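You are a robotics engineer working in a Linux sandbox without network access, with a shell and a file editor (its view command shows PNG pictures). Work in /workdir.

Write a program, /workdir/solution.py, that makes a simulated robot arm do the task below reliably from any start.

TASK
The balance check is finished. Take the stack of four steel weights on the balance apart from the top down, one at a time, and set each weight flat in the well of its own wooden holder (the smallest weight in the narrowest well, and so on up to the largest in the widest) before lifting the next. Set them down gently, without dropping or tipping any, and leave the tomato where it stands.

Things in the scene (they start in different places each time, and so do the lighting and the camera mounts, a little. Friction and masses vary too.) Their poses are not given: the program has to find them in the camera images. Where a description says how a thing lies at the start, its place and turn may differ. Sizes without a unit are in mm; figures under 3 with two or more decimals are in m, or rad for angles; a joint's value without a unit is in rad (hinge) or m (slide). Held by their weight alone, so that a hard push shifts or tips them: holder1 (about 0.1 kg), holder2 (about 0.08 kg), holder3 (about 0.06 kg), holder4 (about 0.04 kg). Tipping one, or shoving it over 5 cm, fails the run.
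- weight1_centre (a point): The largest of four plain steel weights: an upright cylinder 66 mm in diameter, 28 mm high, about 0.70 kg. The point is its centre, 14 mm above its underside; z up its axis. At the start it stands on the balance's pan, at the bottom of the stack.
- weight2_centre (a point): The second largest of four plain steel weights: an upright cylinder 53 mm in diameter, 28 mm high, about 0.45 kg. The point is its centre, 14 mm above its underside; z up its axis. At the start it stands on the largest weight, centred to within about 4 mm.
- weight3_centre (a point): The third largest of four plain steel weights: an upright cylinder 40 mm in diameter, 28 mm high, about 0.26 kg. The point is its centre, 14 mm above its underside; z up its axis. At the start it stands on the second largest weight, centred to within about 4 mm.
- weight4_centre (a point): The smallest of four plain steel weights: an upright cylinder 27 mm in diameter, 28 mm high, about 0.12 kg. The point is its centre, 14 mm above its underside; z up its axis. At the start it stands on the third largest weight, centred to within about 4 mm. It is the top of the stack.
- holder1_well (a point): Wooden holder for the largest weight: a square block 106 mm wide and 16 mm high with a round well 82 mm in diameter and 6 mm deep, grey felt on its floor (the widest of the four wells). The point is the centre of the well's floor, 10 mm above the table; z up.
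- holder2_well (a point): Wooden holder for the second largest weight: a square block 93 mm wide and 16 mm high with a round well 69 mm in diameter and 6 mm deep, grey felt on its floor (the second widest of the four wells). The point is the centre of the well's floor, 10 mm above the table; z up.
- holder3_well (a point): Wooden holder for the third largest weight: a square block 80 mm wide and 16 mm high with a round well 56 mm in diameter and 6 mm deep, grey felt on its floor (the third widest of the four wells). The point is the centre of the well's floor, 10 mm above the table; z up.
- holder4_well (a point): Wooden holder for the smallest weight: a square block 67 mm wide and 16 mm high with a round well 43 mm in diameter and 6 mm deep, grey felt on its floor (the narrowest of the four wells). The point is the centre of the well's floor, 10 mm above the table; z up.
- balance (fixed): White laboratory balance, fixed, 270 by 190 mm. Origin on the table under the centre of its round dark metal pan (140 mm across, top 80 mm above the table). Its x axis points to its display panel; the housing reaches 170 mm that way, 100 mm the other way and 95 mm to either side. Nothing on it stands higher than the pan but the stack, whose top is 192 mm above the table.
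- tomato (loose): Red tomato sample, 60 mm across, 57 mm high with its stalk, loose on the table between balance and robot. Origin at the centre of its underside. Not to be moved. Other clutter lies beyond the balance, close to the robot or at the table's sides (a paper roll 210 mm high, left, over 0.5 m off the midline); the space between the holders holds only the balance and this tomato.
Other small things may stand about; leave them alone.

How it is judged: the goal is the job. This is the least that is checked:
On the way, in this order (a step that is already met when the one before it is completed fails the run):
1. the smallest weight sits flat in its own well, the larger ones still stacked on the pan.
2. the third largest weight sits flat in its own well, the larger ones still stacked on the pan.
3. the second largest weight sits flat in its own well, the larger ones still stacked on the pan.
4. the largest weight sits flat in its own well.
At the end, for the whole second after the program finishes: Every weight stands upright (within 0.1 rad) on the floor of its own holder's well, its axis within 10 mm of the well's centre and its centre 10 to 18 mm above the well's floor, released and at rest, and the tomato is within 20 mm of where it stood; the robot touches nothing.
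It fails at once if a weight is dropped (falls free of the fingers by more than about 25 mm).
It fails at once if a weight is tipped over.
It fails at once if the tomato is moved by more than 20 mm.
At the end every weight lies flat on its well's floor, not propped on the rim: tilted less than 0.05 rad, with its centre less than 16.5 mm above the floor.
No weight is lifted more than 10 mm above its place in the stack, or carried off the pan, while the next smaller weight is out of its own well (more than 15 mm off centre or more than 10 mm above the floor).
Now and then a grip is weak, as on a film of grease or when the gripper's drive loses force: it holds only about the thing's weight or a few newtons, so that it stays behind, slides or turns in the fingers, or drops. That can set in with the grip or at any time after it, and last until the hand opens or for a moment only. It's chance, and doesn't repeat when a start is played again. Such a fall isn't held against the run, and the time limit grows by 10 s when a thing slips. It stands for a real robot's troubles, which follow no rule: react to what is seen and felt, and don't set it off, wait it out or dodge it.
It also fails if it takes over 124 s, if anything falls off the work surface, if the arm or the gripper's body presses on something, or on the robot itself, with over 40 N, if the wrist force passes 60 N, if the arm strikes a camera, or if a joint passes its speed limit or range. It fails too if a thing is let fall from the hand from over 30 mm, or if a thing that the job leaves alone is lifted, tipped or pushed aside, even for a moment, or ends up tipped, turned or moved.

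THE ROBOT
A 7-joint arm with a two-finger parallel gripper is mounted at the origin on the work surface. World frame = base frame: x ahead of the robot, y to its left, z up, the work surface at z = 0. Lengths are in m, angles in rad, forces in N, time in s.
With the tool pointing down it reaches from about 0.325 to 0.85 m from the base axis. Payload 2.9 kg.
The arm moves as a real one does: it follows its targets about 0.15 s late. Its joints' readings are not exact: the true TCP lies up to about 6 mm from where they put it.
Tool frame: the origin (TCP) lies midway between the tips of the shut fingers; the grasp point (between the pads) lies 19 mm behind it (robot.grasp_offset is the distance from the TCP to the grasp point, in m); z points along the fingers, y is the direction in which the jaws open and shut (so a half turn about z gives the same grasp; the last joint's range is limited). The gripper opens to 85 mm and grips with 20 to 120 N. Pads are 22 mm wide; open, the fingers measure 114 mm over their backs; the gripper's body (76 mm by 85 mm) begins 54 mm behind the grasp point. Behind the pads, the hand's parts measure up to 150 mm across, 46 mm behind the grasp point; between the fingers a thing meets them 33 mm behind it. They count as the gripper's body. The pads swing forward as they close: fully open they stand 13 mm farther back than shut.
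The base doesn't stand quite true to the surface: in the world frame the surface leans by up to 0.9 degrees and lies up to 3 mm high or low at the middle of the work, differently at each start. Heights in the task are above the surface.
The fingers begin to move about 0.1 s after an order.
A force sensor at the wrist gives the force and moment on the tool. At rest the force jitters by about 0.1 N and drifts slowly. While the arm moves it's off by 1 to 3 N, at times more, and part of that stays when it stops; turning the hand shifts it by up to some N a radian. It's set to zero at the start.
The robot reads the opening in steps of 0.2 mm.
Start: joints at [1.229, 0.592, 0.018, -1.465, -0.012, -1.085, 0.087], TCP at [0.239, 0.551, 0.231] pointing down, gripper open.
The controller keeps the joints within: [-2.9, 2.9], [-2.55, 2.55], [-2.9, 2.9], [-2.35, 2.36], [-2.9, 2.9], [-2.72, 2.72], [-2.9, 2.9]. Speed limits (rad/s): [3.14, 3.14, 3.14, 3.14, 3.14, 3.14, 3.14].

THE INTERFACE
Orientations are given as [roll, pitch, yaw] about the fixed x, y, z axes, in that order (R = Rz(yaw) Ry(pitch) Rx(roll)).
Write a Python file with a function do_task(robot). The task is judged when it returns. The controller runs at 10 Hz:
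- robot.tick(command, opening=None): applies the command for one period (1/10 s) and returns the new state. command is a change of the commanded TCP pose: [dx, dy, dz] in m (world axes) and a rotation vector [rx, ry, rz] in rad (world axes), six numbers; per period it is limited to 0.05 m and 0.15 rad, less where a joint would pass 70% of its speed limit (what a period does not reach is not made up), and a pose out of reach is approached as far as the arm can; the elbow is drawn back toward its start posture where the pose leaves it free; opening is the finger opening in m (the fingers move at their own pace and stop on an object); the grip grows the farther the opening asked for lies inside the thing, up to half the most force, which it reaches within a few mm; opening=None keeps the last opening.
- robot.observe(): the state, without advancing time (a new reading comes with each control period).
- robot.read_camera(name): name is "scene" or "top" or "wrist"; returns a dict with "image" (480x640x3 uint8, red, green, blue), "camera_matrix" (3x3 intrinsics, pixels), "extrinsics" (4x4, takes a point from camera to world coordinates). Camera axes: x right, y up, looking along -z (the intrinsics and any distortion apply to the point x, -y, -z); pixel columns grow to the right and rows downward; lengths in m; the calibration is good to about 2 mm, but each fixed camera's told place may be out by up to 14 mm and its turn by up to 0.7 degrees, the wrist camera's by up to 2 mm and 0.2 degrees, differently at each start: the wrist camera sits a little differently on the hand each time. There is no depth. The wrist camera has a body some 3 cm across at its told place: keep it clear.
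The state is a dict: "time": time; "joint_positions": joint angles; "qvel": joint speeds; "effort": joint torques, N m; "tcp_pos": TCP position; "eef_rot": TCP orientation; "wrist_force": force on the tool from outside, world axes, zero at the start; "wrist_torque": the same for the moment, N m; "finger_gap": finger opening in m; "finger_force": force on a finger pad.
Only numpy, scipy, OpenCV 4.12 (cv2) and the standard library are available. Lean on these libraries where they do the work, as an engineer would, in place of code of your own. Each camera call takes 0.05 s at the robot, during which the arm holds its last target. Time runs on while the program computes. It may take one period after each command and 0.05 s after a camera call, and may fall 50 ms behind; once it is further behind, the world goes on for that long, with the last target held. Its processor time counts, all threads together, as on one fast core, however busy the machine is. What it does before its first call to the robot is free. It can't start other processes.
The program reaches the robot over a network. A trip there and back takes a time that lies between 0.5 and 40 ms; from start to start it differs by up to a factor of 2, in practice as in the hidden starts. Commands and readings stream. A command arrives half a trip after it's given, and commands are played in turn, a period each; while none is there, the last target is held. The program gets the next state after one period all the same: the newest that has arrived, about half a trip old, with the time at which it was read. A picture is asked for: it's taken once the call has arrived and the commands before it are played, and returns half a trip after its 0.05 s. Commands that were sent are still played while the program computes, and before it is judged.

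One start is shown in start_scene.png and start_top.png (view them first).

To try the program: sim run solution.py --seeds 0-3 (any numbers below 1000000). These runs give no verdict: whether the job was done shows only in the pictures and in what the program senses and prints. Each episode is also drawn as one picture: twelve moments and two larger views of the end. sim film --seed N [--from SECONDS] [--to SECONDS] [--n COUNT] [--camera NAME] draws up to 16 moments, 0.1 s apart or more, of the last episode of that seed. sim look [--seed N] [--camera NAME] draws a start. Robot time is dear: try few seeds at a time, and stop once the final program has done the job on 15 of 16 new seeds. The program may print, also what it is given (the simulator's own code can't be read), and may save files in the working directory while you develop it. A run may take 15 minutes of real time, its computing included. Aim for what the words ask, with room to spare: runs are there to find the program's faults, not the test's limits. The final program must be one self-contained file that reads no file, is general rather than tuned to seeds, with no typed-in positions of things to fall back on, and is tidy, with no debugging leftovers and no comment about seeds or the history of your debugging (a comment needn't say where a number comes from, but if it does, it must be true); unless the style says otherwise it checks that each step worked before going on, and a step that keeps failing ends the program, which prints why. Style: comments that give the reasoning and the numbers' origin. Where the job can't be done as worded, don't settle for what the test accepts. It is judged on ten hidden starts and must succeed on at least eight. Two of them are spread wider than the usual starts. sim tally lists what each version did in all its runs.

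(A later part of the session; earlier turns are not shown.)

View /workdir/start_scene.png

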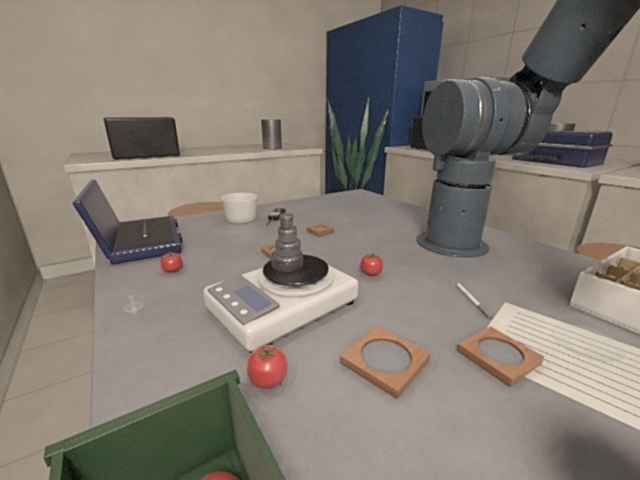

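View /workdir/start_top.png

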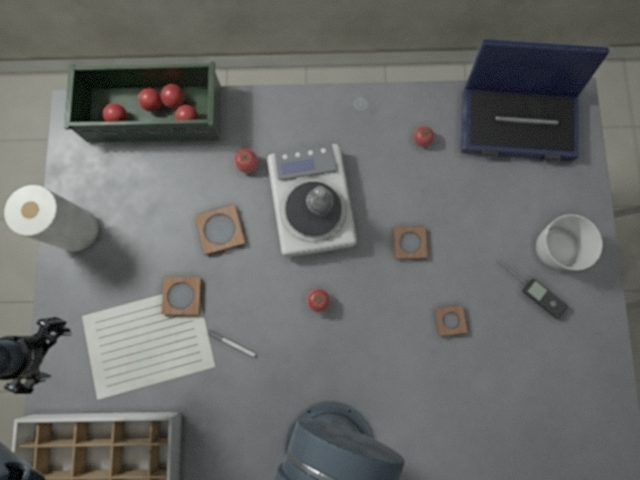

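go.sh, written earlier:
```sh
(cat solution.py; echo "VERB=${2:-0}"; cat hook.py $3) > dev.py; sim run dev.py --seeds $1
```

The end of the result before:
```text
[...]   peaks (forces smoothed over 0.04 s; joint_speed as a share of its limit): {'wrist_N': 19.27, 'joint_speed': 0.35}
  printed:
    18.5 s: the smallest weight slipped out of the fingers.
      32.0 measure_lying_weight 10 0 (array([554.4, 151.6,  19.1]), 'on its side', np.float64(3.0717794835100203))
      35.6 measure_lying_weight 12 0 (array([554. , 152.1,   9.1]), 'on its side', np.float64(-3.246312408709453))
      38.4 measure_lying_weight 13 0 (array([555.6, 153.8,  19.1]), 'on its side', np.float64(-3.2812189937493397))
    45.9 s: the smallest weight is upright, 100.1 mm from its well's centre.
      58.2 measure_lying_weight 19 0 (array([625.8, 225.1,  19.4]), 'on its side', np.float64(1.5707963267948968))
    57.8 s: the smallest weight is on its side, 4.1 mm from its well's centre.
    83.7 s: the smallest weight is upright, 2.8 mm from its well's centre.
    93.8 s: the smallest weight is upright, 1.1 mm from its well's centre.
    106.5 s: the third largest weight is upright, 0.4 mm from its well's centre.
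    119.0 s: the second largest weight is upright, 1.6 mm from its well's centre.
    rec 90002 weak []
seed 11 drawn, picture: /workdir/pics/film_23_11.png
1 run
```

```bash
cd /workdir; python3 sh.py 90002 7 8 9 10 11 12 13 14 15 16 17 20; cp m.png m1.png; python3 sh.py 31515 21 23 24; sim film --seed 10 --from 72 --to 96 --n 16; python3 - <<'E'
import pickle,numpy as np
for f in (31515,90002):
  L,S,C=pickle.load(open(f'/workdir/d/r_{f}.pkl','rb'))
  print([(round(s['time'],1),s['wrist_force'].round()) for _,_,s in L if np.linalg.norm(s['wrist_force'])>18])
E
```

View /workdir/m1.png

View /workdir/m.png

```text
picture: /workdir/pics/part_0_10.png
[(72.1, array([ 2.,  2., 21.])), (72.2, array([ 2.,  1., 27.])), (72.3, array([ 1.,  2., 28.])), (72.4, array([ 1.,  3., 28.])), (99.0, array([-5.,  1., 31.])), (99.0, array([-7.,  0., 45.])), (99.2, array([-8.,  1., 47.])), (99.2, array([-9.,  2., 47.])), (99.3, array([-10.,   3.,  47.]))]
[(55.5, array([-5.,  2., 21.])), (116.7, array([-3.,  1., 18.]))]
```

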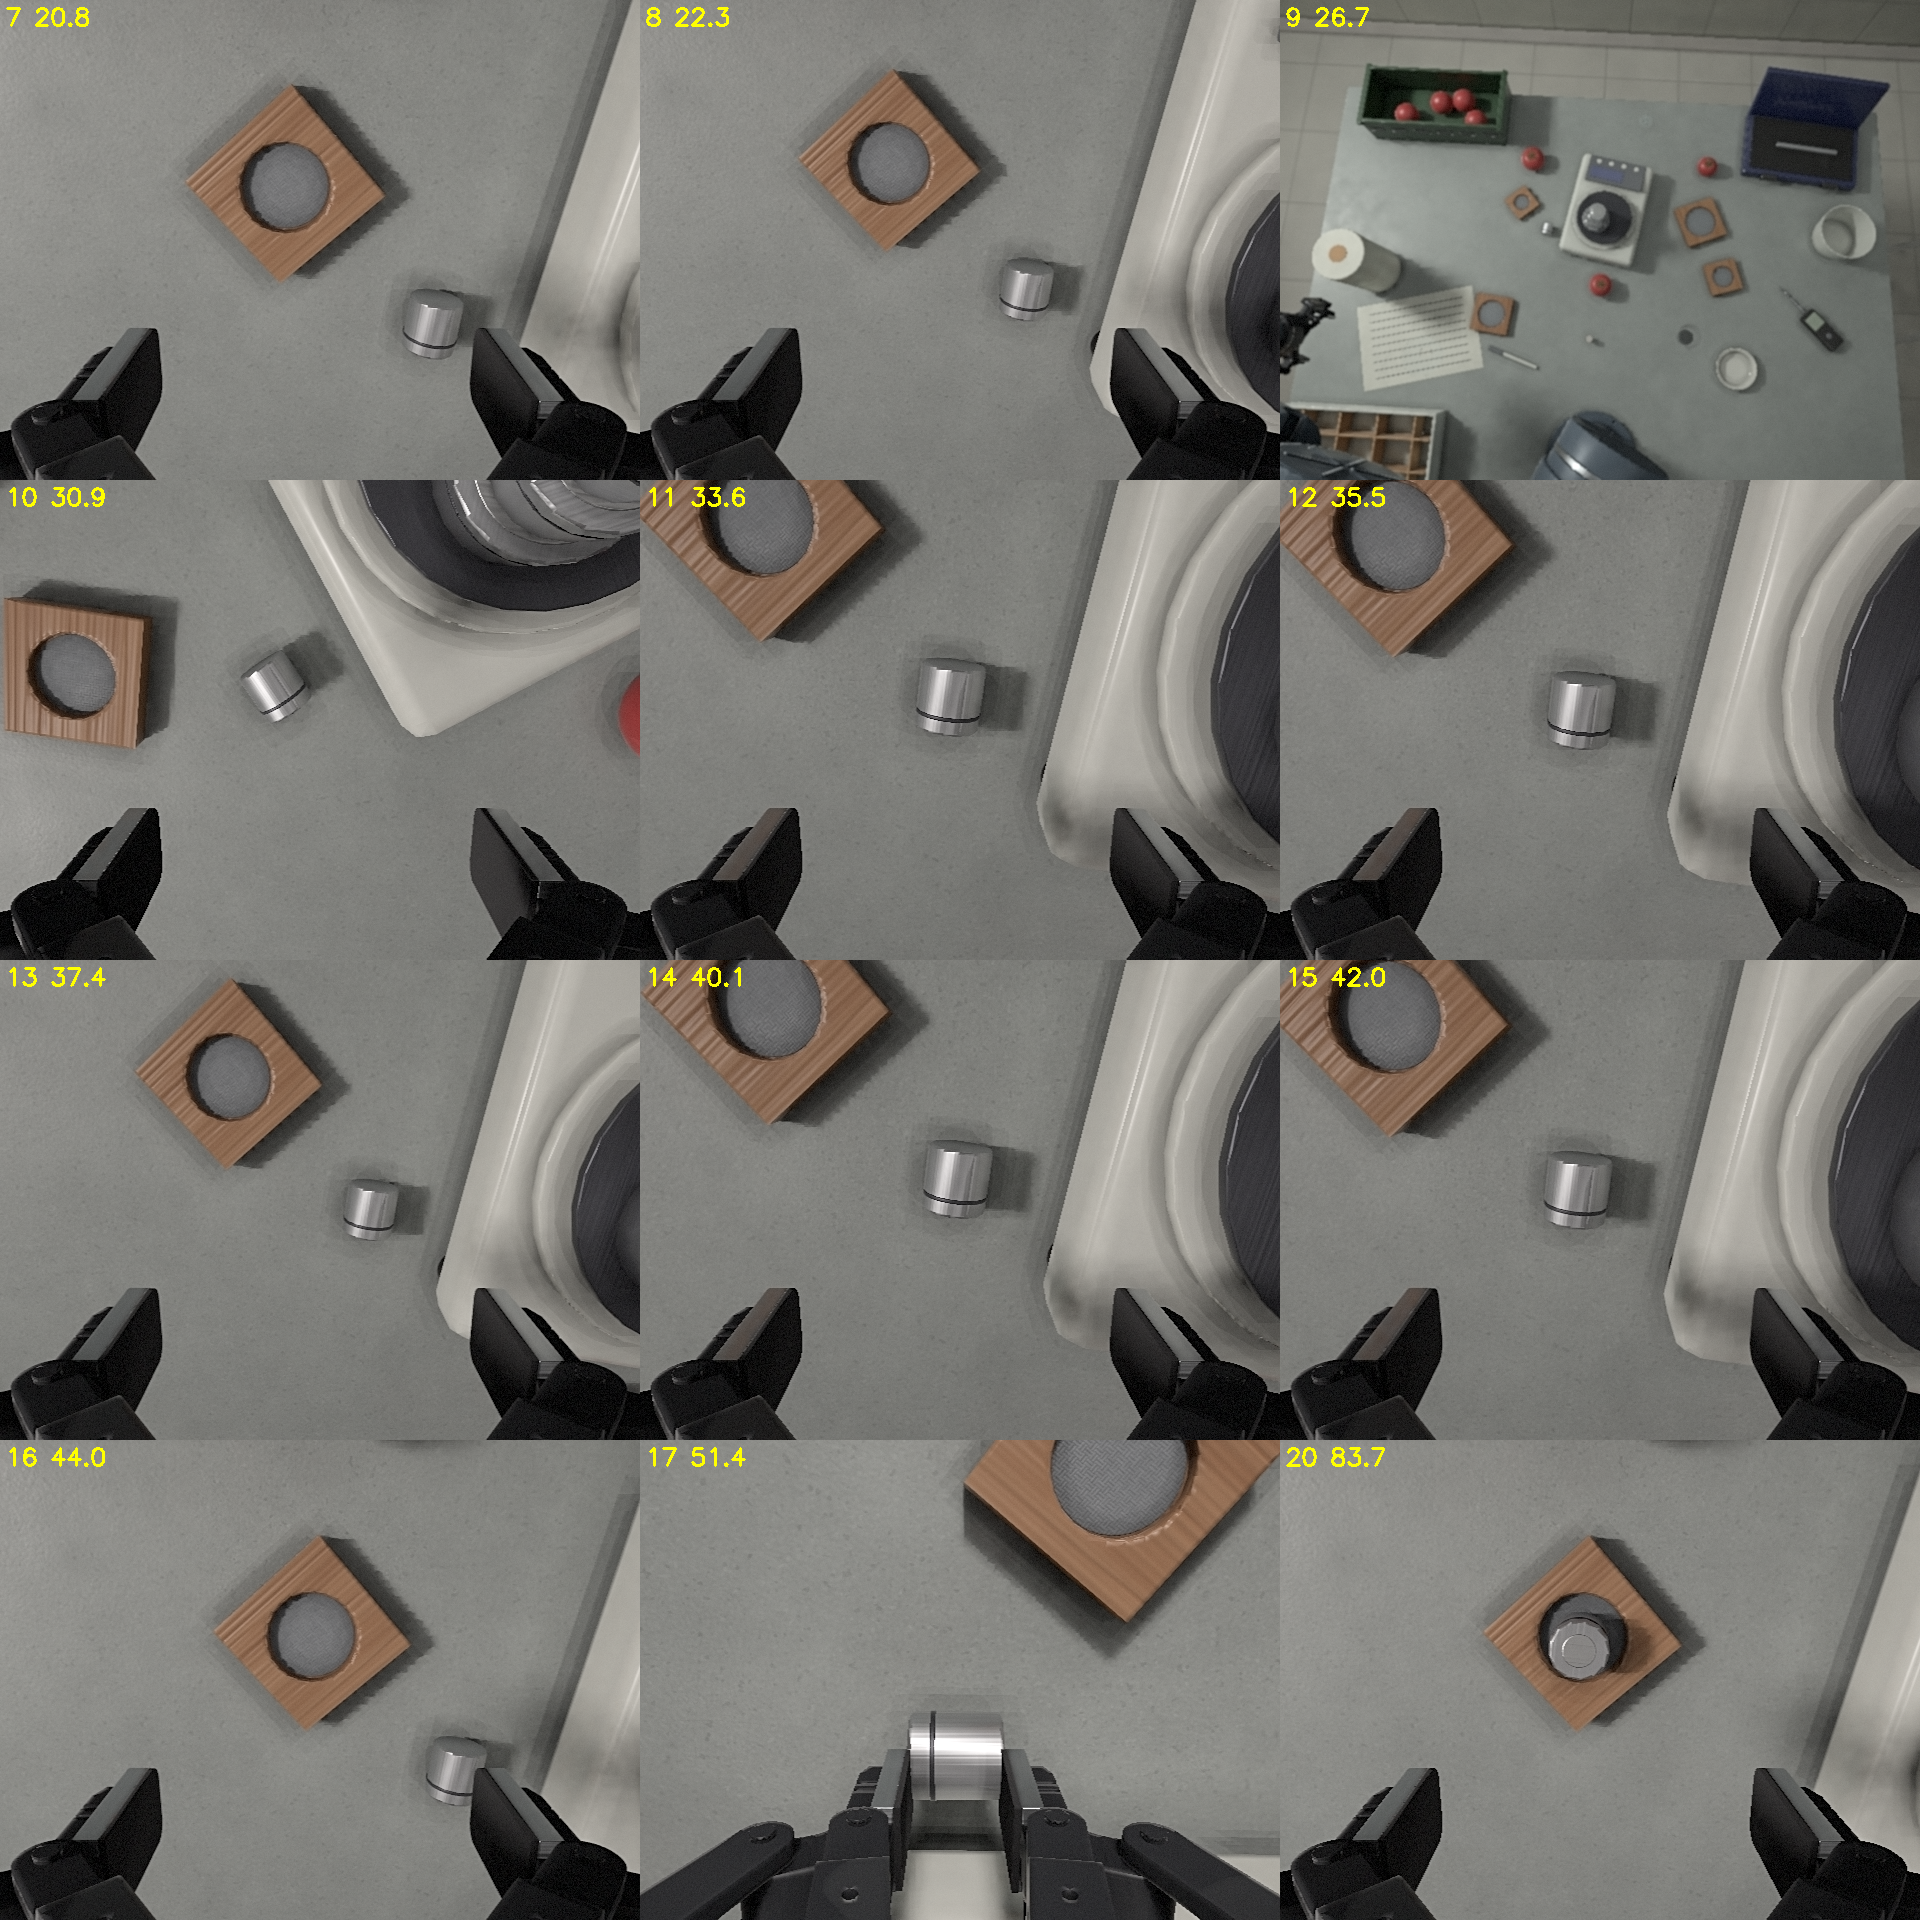

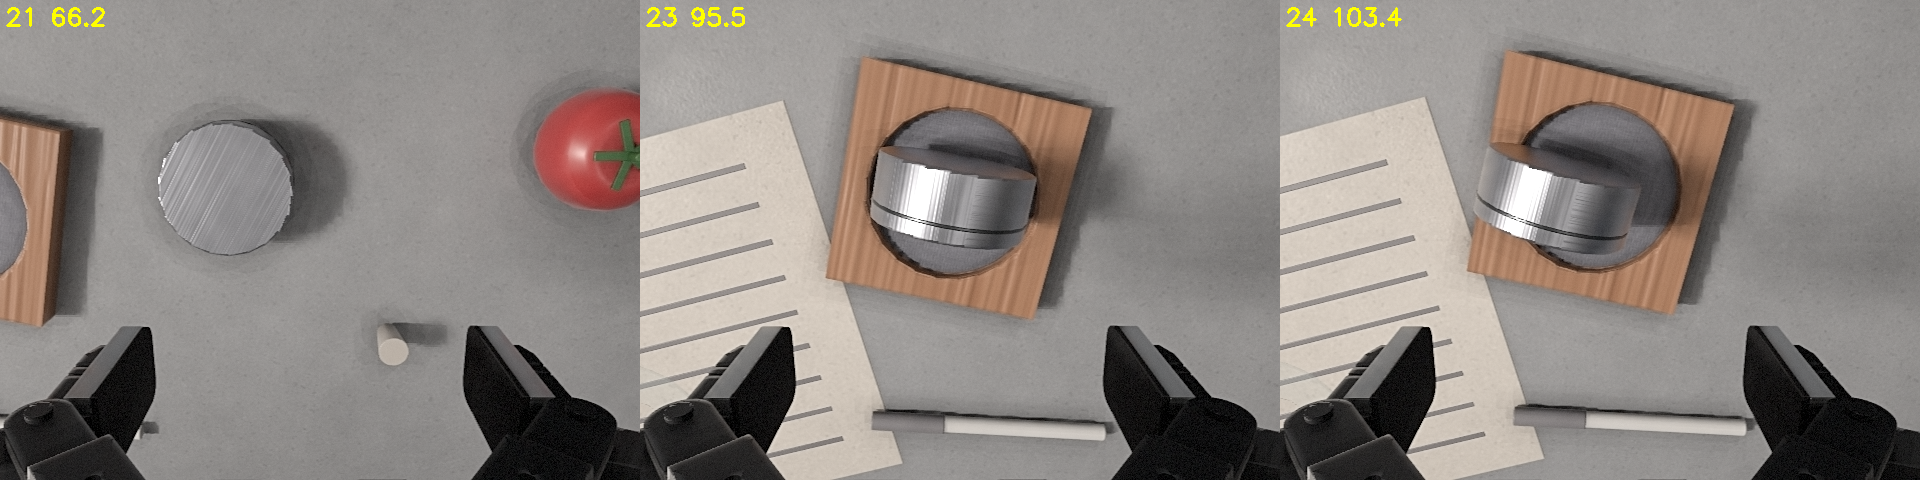

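```bash
cd /workdir; python3 lg.py 31515 71.2 72.7; python3 - <<'E'
from ed import *
rep("    lie: str\n","    lie: str\n    score: float  # how well the picture matches, at most about 1\n")
rep("Pose(top, UPRIGHT)","Pose(top, UPRIGHT, (rim + disc) / 2)")
rep("Pose(top, UPSIDE_DOWN)","Pose(top, UPSIDE_DOWN, rim / 2)")
rep("Pose(centre, ON_SIDE, bearing)","Pose(centre, ON_SIDE, score, bearing)")
rep("z), z), UPRIGHT)","z), z), UPRIGHT, pose.score)")
rep("if any(distance(near, h.well) < 0.075 + span for h in self.holders):","if np.any(distance([h.well for h in self.holders], near) < HOLDER_HALF + span):")
span("    def recognise","    def find_on_stack",'''    def recognise(self, view, k, near, span):
        """Weight k, however it rests within span of a point; or None.

        A lying weight passes for a poor match to an upright one (up to about 0.5), so
        the readings compete, unless one is so good that the rest can be spared.
        """
        poses = []
        for pose in filter(None, self.readings(view, k, near, span)):
            if self.plausible(k, pose):
                if pose.score > 0.62:
                    return pose
                poses.append(pose)
        return max(poses, key=lambda pose: pose.score, default=None)

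    def readings(self, view, k, near, span):
        """Try the ways in which weight k may rest, likeliest and cheapest first."""
        if distance(near, self.stack) < 0.04:
            yield self.on_balance(view, k, 0.04)
        levels = self.supports(near, span)
        for level in levels:
            yield measure_weight(view, k, at_height(near, level + HEIGHT), span)
        # Lying, its outline tells little of its height: take that from where it is.
        pose = None
        for reach in (min(span, 0.04), 0.012):
            place = pose.point if pose else near
            level = min(self.supports(place, 0)[0], self.pan[2])
            pose = measure_lying_weight(view, k, at_height(place, level + DIAMETER[k] / 2), reach)
            if not pose:
                break
        yield pose

    def plausible(self, k, pose):
        """Whether something bears the find, and it is none of the other weights."""
        if pose.lie != UPRIGHT and k < 3 and distance(pose.point, self.stack) < DIAMETER[3] / 2:
            return False
        if any(distance(pose.point, self.holders[j].well) < WELL_RADIUS[j] for j in range(k)):
            return False
        underside = pose.point[2] - (DIAMETER[k] / 2 if pose.lie == ON_SIDE else HEIGHT)
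        return any(abs(underside - level) < 0.012 for level in self.supports(pose.point, 0.005))

''')
# widths instead of indices
rep('''def room(self, tips, yaw, k):
        """Clearance of the upright hand, opened for weight k, with its tips at a point."""''','''def room(self, tips, yaw, width):
        """Clearance of the upright hand, opened for a width, with its tips at a point."""''')
rep("[DIAMETER[k] / 2 + 0.025, 0.075]","[width / 2 + 0.025, 0.075]")
rep('''        return max(np.radians(np.arange(-85, 86, 5)),
                   key=lambda yaw: min(self.room(tips, yaw, k), 0.025) - 0.001 * abs(yaw - liked))''','''        def merit(yaw):
            return min(self.room(tips, yaw, DIAMETER[k]), 0.025) - 0.001 * abs(yaw - liked)

        return max(np.radians(np.arange(-85, 86, 5)), key=merit)''')
i=s.index("    def grip(");j=s.index("    def put_back")
g=s[i:j].replace("DIAMETER[k]","width").replace("self, k, tips","self, width, tips").replace("Grip weight k, whose highest point is at height summit, and lift it 20 mm.","Grip a weight of this width, whose highest point is at summit; lift it 20 mm.").replace("yaw, k)","yaw, width)").replace("NAMES[k]","NAMES[self.placed]").replace("< -0.010:  # the model is about that generous at the pads","< LEAST_ROOM:")
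a=g.index("            arm.ease_off()\n");b=g.index("        arm.set_fingers")
g=g[:a]+'''            stopped = arm.position
            # Back off far enough for the pads' forward swing as they close.
            arm.step(stopped + (0.003 + tip_setback(opening) - tip_setback(width)) * UP)
            arm.settle()
            if stopped[2] > lowest + 0.003:
                raise Mishap("could not be gripped, as a finger met something")
'''+g[b:]
span("    def grip(","    def put_back",g) if False else None
import ed; i=ed.s.index("    def grip(");j=ed.s.index("    def put_back");ed.s=ed.s[:i]+g+ed.s[j:]
rep("ATTEMPTS = 6\n","LEAST_ROOM = -0.008  # the hand's outline in Job.room is about that generous at the tips\nATTEMPTS = 6\n")
rep("self.grip(k, tips, top[2], yaw)","self.grip(DIAMETER[k], tips, top[2], yaw)")
rep("self.grip(k, tips, centre[2]","self.grip(DIAMETER[k], tips, centre[2]")
rep("def release(self, k):","def release(self):");rep("self.release(k)","self.release()")
rep('opening = max(arm.state["finger_gap"], DIAMETER[k] + 0.004)','opening = min(arm.state["finger_gap"] + 0.006, OPEN)')
rep("opening=max(opening, DIAMETER[k] + 0.018)","opening=min(opening + 0.016, OPEN)")
rep('''        self.unwind(centre, azimuth(centre))
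        self.carry(seat + 0.10 * UP, np.hypot(along, down), pointing_down(azimuth(well)))
        self.unwind(seat, yaw)
        arm.move(arm.target, aim=leaning, rate=0.6, settle=False)
        arm.move(seat + 0.018 * UP, speed=0.12)
''','''        self.unwind(centre, yaw - azimuth(well) + azimuth(centre))
        self.carry(seat + 0.07 * UP, np.hypot(along, down), pointing_down(yaw))
        arm.move(seat + 0.018 * UP, aim=leaning, rate=0.7)
''')
rep("    def quarter_turn",'''    def move_lying(self, k, pose):
        """Take weight k by its ends and lay it in its well, where its flanks are free."""
        radius, centre = DIAMETER[k] / 2, pose.point
        yaw = pose.bearing % np.pi - np.pi / 2  # jaws along its axis
        offset = centre - self.grip(HEIGHT, centre - 0.002 * UP, centre[2] + radius, yaw)
        seat = self.holders[k].well + (radius - offset[2]) * UP
        self.carry(seat + 0.018 * UP, radius, self.arm.aim)
        self.set_down(seat)

    def quarter_turn''')
rep('''                else:
                    self.quarter_turn''','''                elif pose.lie == ON_SIDE and self.room(pose.point - 0.004 * UP, pose.bearing,
                                                       DIAMETER[k]) < LEAST_ROOM / 2:
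                    self.move_lying(k, pose)
                else:
                    self.quarter_turn''')
rep('''            arm.move(arm.target + 0.07 * UP, settle=False)
            arm.move(arm.target, aim=pointing_down(yaw), rate=0.6)
            arm.resync()
''','''            arm.move(arm.target + 0.09 * UP, aim=pointing_down(yaw), rate=0.7, settle=False)
            arm.resync()
''')
rep("        arm.move(at_height(arm.target, above[2]), settle=False)\n","        if level > arm.target[2]:\n            arm.move(at_height(arm.target, level), settle=False)\n")
rep("rate=1.3","rate=1.4")
save()
E
sh go.sh 11 "0;DROPK=0;DROPN=8" inj.py; sh go.sh 10 "0;DROPK=3;DROPN=8" inj.py; sh go.sh 12 "0;DROPK=2;DROPN=5" inj.py
```

View /workdir/pics/part_0_10.png

```text
71.2 [366.7 111.3  11.8] [-0.6  0.0  3.7] [ 0.7  0.2 -0.0] 85 84.9 0
71.3 [366.8 111.3   9.3] [-0.5 -0.0  3.8] [ 0.9 -0.0  0.0] 85 84.9 0
71.4 [366.9 111.2   6.9] [-0.5 -0.1  3.9] [ 0.8 -0.3  0.2] 85 84.9 0
71.5 [366.9 111.2   4.4] [-0.5 -0.1  3.8] [ 0.2  0.3 -0.1] 85 84.9 0
71.6 [366.8 111.2   2.0] [-0.5 -0.1  1.4] [0.2 0.4 0.3] 85 84.9 0
71.7 [366.5 111.1   0.7] [-0.8 -0.2  0.2] [ 0.2 -0.1  0.4] 85 84.9 0
71.8 [366.7 111.0   0.7] [-0.7 -0.2  0.1] [0.3 0.1 0.4] 56 84.9 0
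71.9 [366.5 111.0   0.5] [-0.8 -0.3 -0.1] [0.2 0.0 0.3] 56 73.9 0
72.0 [367.2 110.8   1.1] [-0.2 -0.5  0.5] [0.4 0.8 3.3] 56 64.4 66
72.1 [367.1 110.7   1.1] [-0.2 -0.5  0.5] [ 2.1  2.0 20.8] 56 64.4 68
72.2 [367.1 110.8   1.0] [-0.2 -0.5 -0.5] [ 1.8  1.5 26.6] 56 64.4 69
72.3 [367.1 110.7   1.0] [-0.2 -0.5 -2.5] [ 1.4  2.1 28.2] 56 64.4 69
72.4 [367.1 110.7   1.0] [-0.2 -0.6 -6.5] [ 1.0  3.0 28.2] 56 64.4 69
72.5 [367.1 110.7   1.2] [ -0.2  -0.6 -11.4] [ 0.4  1.3 -4.3] 56 64.4 67
72.6 [367.0 110.3   4.3] [ -0.4  -0.9 -12.2] [ 0.0 -0.7 -9.2] 56 64.4 68
seed 11: ran (116.32 s, 2.01 s of it while the program computed)
  peaks (forces smoothed over 0.04 s; joint_speed as a share of its limit): {'wrist_N': 16.62, 'joint_speed': 0.4}
  printed:
    18.5 s: the smallest weight slipped out of the fingers.
      24.6 measure_lying_weight 9 0 (array([549.2, 135.5,   9. ]), 'on its side', np.float64(2.9670597283903604))
      24.6 measure_lying_weight 9 0 (array([549.2, 135.5,   9. ]), 'on its side', np.float64(-3.316125578789226))
      26.6 measure_lying_weight 10 0 (array([548.7, 134.5,   9. ]), 'on its side', np.float64(3.0368728984701336))
      26.7 measure_lying_weight 10 0 (array([548.7, 134.5,   9. ]), 'on its side', np.float64(3.0368728984701336))
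    30.7 s: the smallest weight is on its side, 114.3 mm from its well's centre.
      44.4 measure_lying_weight 12 0 (array([618.4, 221.2,  18.4]), 'on its side', np.float64(3.0368728984701336))
      44.5 measure_lying_weight 12 0 (array([618.4, 221.2,  18.4]), 'on its side', np.float64(3.0368728984701336))
    44.0 s: the smallest weight is on its side, 3.2 mm from its well's centre.
    67.4 s: the smallest weight is upright, 2.3 mm from its well's centre.
    77.6 s: the smallest weight is upright, 4.8 mm from its well's centre.
    90.1 s: the third largest weight is upright, 0.6 mm from its well's centre.
    102.5 s: the second largest weight is upright, 1.8 mm from its well's centre.
    114.9 s: the largest weight is upright, 1.5 mm from its well's centre.
    All four weights are in their wells.
    rec 90002 weak []
seed 11 drawn, picture: /workdir/pics/film_24_11.png
1 run
seed 10: ran (125.72 s, 1.88 s of it while the program computed)
  peaks (forces smoothed over 0.04 s; joint_speed as a share of its limit): {'wrist_N': 34.86, 'joint_speed': 0.44}
  printed:
    23.7 s: the smallest weight is upright, 1.2 mm from its well's centre.
    36.1 s: the third largest weight is upright, 1.0 mm from its well's centre.
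    48.6 s: the second largest weight is upright, 1.5 mm from its well's centre.
    55.4 s: the largest weight slipped out of the fingers.
    66.9 s: the largest weight is upside down, 145.9 mm from its well's centre.
      90.3 measure_lying_weight 23 3 (array([351.3, 259.6,  44.7]), 'on its side', np.float64(2.9321531433504737))
      90.3 measure_lying_weight 23 3 (array([351.3, 260.1,  44.7]), 'on its side', np.float64(2.9321531433504737))
    89.9 s: the largest weight is on its side, 3.2 mm from its well's centre.
      112.7 measure_holder 24 3 None
    113.7 s: the largest weight is upright, 8.1 mm from its well's centre.
    124.2 s: the largest weight is upright, 0.7 mm from its well's centre.
    All four weights are in their wells.
    rec 31515 weak []
seed 10 drawn, picture: /workdir/pics/film_25_10.png
1 run
seed 12: ran (73.49 s, 4.62 s of it while the program computed)
  peaks (forces smoothed over 0.04 s; joint_speed as a share of its limit): {'wrist_N': 24.52, 'joint_speed': 0.27}
  printed:
    25.4 s: the smallest weight is upright, 2.7 mm from its well's centre.
    38.7 s: the third largest weight is upright, 1.4 mm from its well's centre.
    45.4 s: the second largest weight slipped out of the fingers.
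    Stopped: the second largest weight is not to be found within reach.
    rec 99411 weak []
seed 12 drawn, picture: /workdir/pics/film_26_12.png
1 run
```

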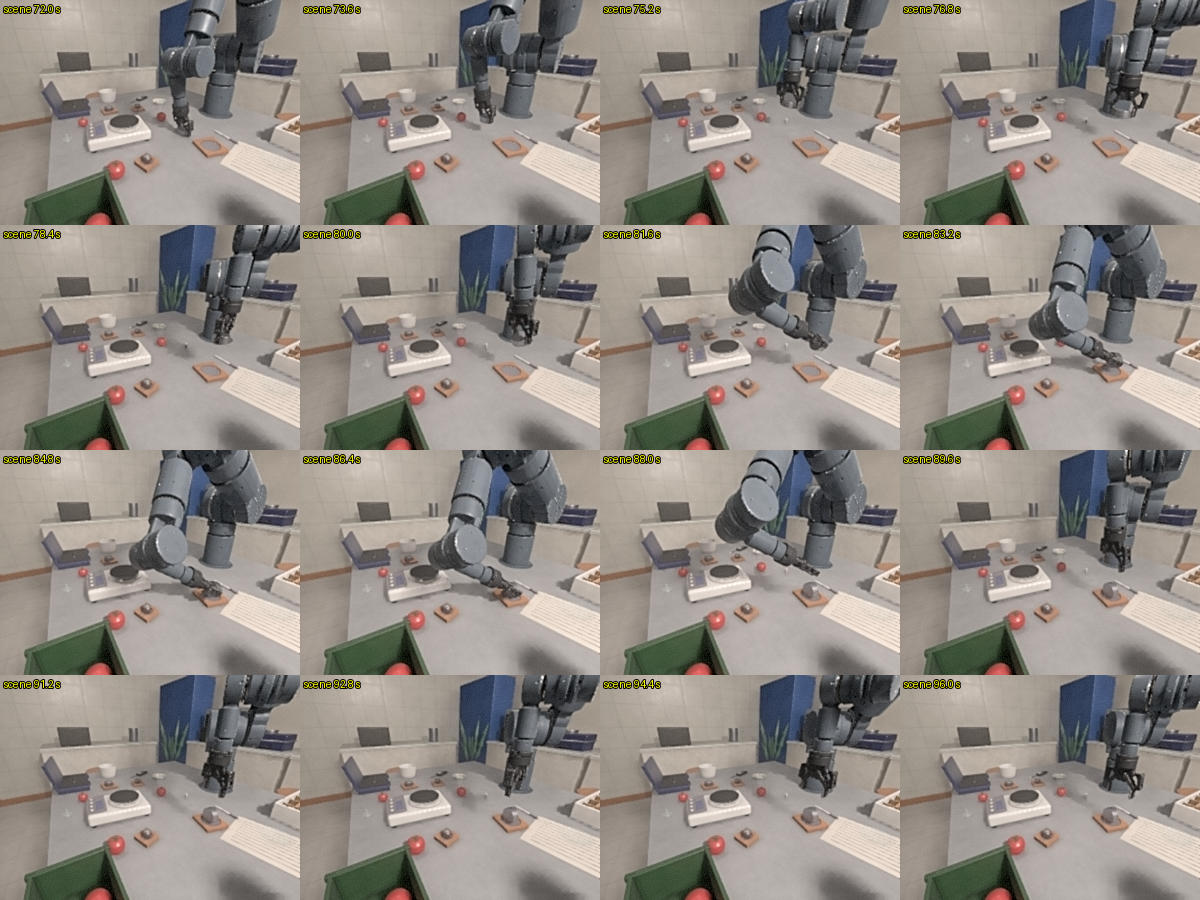

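```bash
cd /workdir; python3 sa.py 99411 45 6 m1.png; python3 sh.py 90002 13 15 16; cp m.png m2.png; python3 sh.py 31515 24 25 28; python3 -c "
import cv2,numpy as np
cv2.imwrite('m.png',np.vstack([cv2.imread(f) for f in('m1.png','m2.png','m.png')]))"; python3 lg.py 90002 73.3 76.5
```

View /workdir/m.png

```text
73.3 [617.9 219.3  41.5] [-0.0 -0.2  3.0] [ 0.1 -0.0 -1.0] 17 25.1 59
73.4 [617.9 219.4  41.6] [ 0.1 -0.3  5.8] [ 0.0  0.3 -1.0] 17 25.1 59
73.5 [617.7 219.4  41.6] [ 0.1 -0.4  7.6] [-0.0 -0.1 -1.0] 17 25.1 59
73.6 [617.7 219.5  41.6] [ 0.1 -0.4  8.5] [-0.2  0.4 -0.5] 17 25.1 59
73.7 [617.9 219.9  38.8] [ 0.2 -0.1  5.6] [-0.3  0.5 -0.9] 17 25.1 59
73.8 [617.4 219.9  35.8] [-0.2 -0.0  2.6] [-0.0  0.0 -0.9] 17 25.1 59
73.9 [617.1 219.8  34.3] [-0.6 -0.2  1.1] [-0.5  0.3 -1.2] 17 25.1 59
74.0 [617.2 219.8  34.0] [-0.4 -0.2  0.8] [-0.3  0.1 -0.8] 17 25.1 59
74.1 [617.3 219.8  33.9] [-0.3 -0.1  0.8] [-0.2  0.0 -0.9] 17 25.1 59
74.3 [617.3 219.9  33.7] [-0.3 -0.2  1.0] [-0.3 -0.1 -1.1] 17 25.1 59
74.4 [617.3 219.9  33.4] [ 0.0 -0.4  2.0] [-0.4 -0.0 -0.8] 17 25.1 59
74.5 [617.4 220.2  32.7] [ 0.6 -0.7  3.7] [-0.2  0.3 -0.4] 17 25.1 59
74.6 [617.5 220.8  31.0] [ 1.3 -0.9  5.4] [-0.3 -0.1 -1.2] 17 25.1 59
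74.7 [617.5 221.8  28.3] [ 1.9 -0.7  6.1] [-0.6  0.3 -1.3] 17 25.1 59
74.8 [617.4 222.9  25.0] [ 2.3 -0.2  5.3] [-0.6  0.1 -1.4] 17 25.1 59
74.9 [617.2 223.8  22.2] [2.4 0.4 3.7] [-0.5  0.5 -1.1] 17 25.1 59
75.0 [616.2 223.9  20.0] [1.4 0.5 2.0] [-0.6  0.0 -0.7] 17 25.1 59
75.1 [615.3 223.6  19.0] [0.5 0.2 1.8] [-0.3  0.2  0.9] 17 25.1 59
75.2 [615.4 223.6  18.9] [0.6 0.2 2.5] [-1.7  0.7  5.3] 17 25.1 60
75.3 [615.4 223.6  18.8] [0.6 0.2 1.6] [-3.0  0.8 12.1] 31 25.1 60
75.4 [614.7 223.3  17.5] [-0.1 -0.1  0.3] [-0.9 -0.4 -1.3] 31 31.0 0
75.5 [615.1 223.6  17.8] [ 0.3  0.2 -1.4] [-0.3 -0.2  0.5] 31 31.2 0
75.6 [614.7 223.5  17.4] [-0.1  0.1 -4.8] [-0.6 -0.1 -0.3] 31 31.2 0
75.7 [614.8 223.7  17.6] [ 0.1  0.3 -4.5] [-0.0 -0.1  0.4] 31 31.2 0
75.8 [614.6 223.7  17.4] [-0.1  0.3 -4.7] [-0.3 -0.1 -0.1] 31 31.2 0
75.9 [614.5 223.3  17.6] [-0.3 -0.1 -6.0] [ 0.1 -0.1 -0.6] 47 31.2 0
76.0 [613.4 222.1  19.2] [-1.4 -1.3 -8.9] [-0.3 -0.7 -0.8] 47 42.0 0
76.1 [613.5 222.7  23.9] [ -1.2  -0.7 -13.1] [-0.3 -0.2 -0.1] 47 47.1 0
76.2 [612.9 223.1  31.3] [ -1.9  -0.3 -16.1] [-0.7  0.3  0.1] 47 47.1 0
76.3 [612.7 222.5  41.4] [ -2.1  -0.9 -14.8] [-0.4 -0.7  2.0] 47 47.1 0
76.4 [612.2 222.3  51.5] [-2.6 -1.1 -9.2] [-0.2 -1.0 -0.4] 47 47.1 0
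76.5 [611.7 221.8  58.3] [-3.0 -1.6 -3.8] [-0.0 -0.2 -0.1] 47 47.1 0
```

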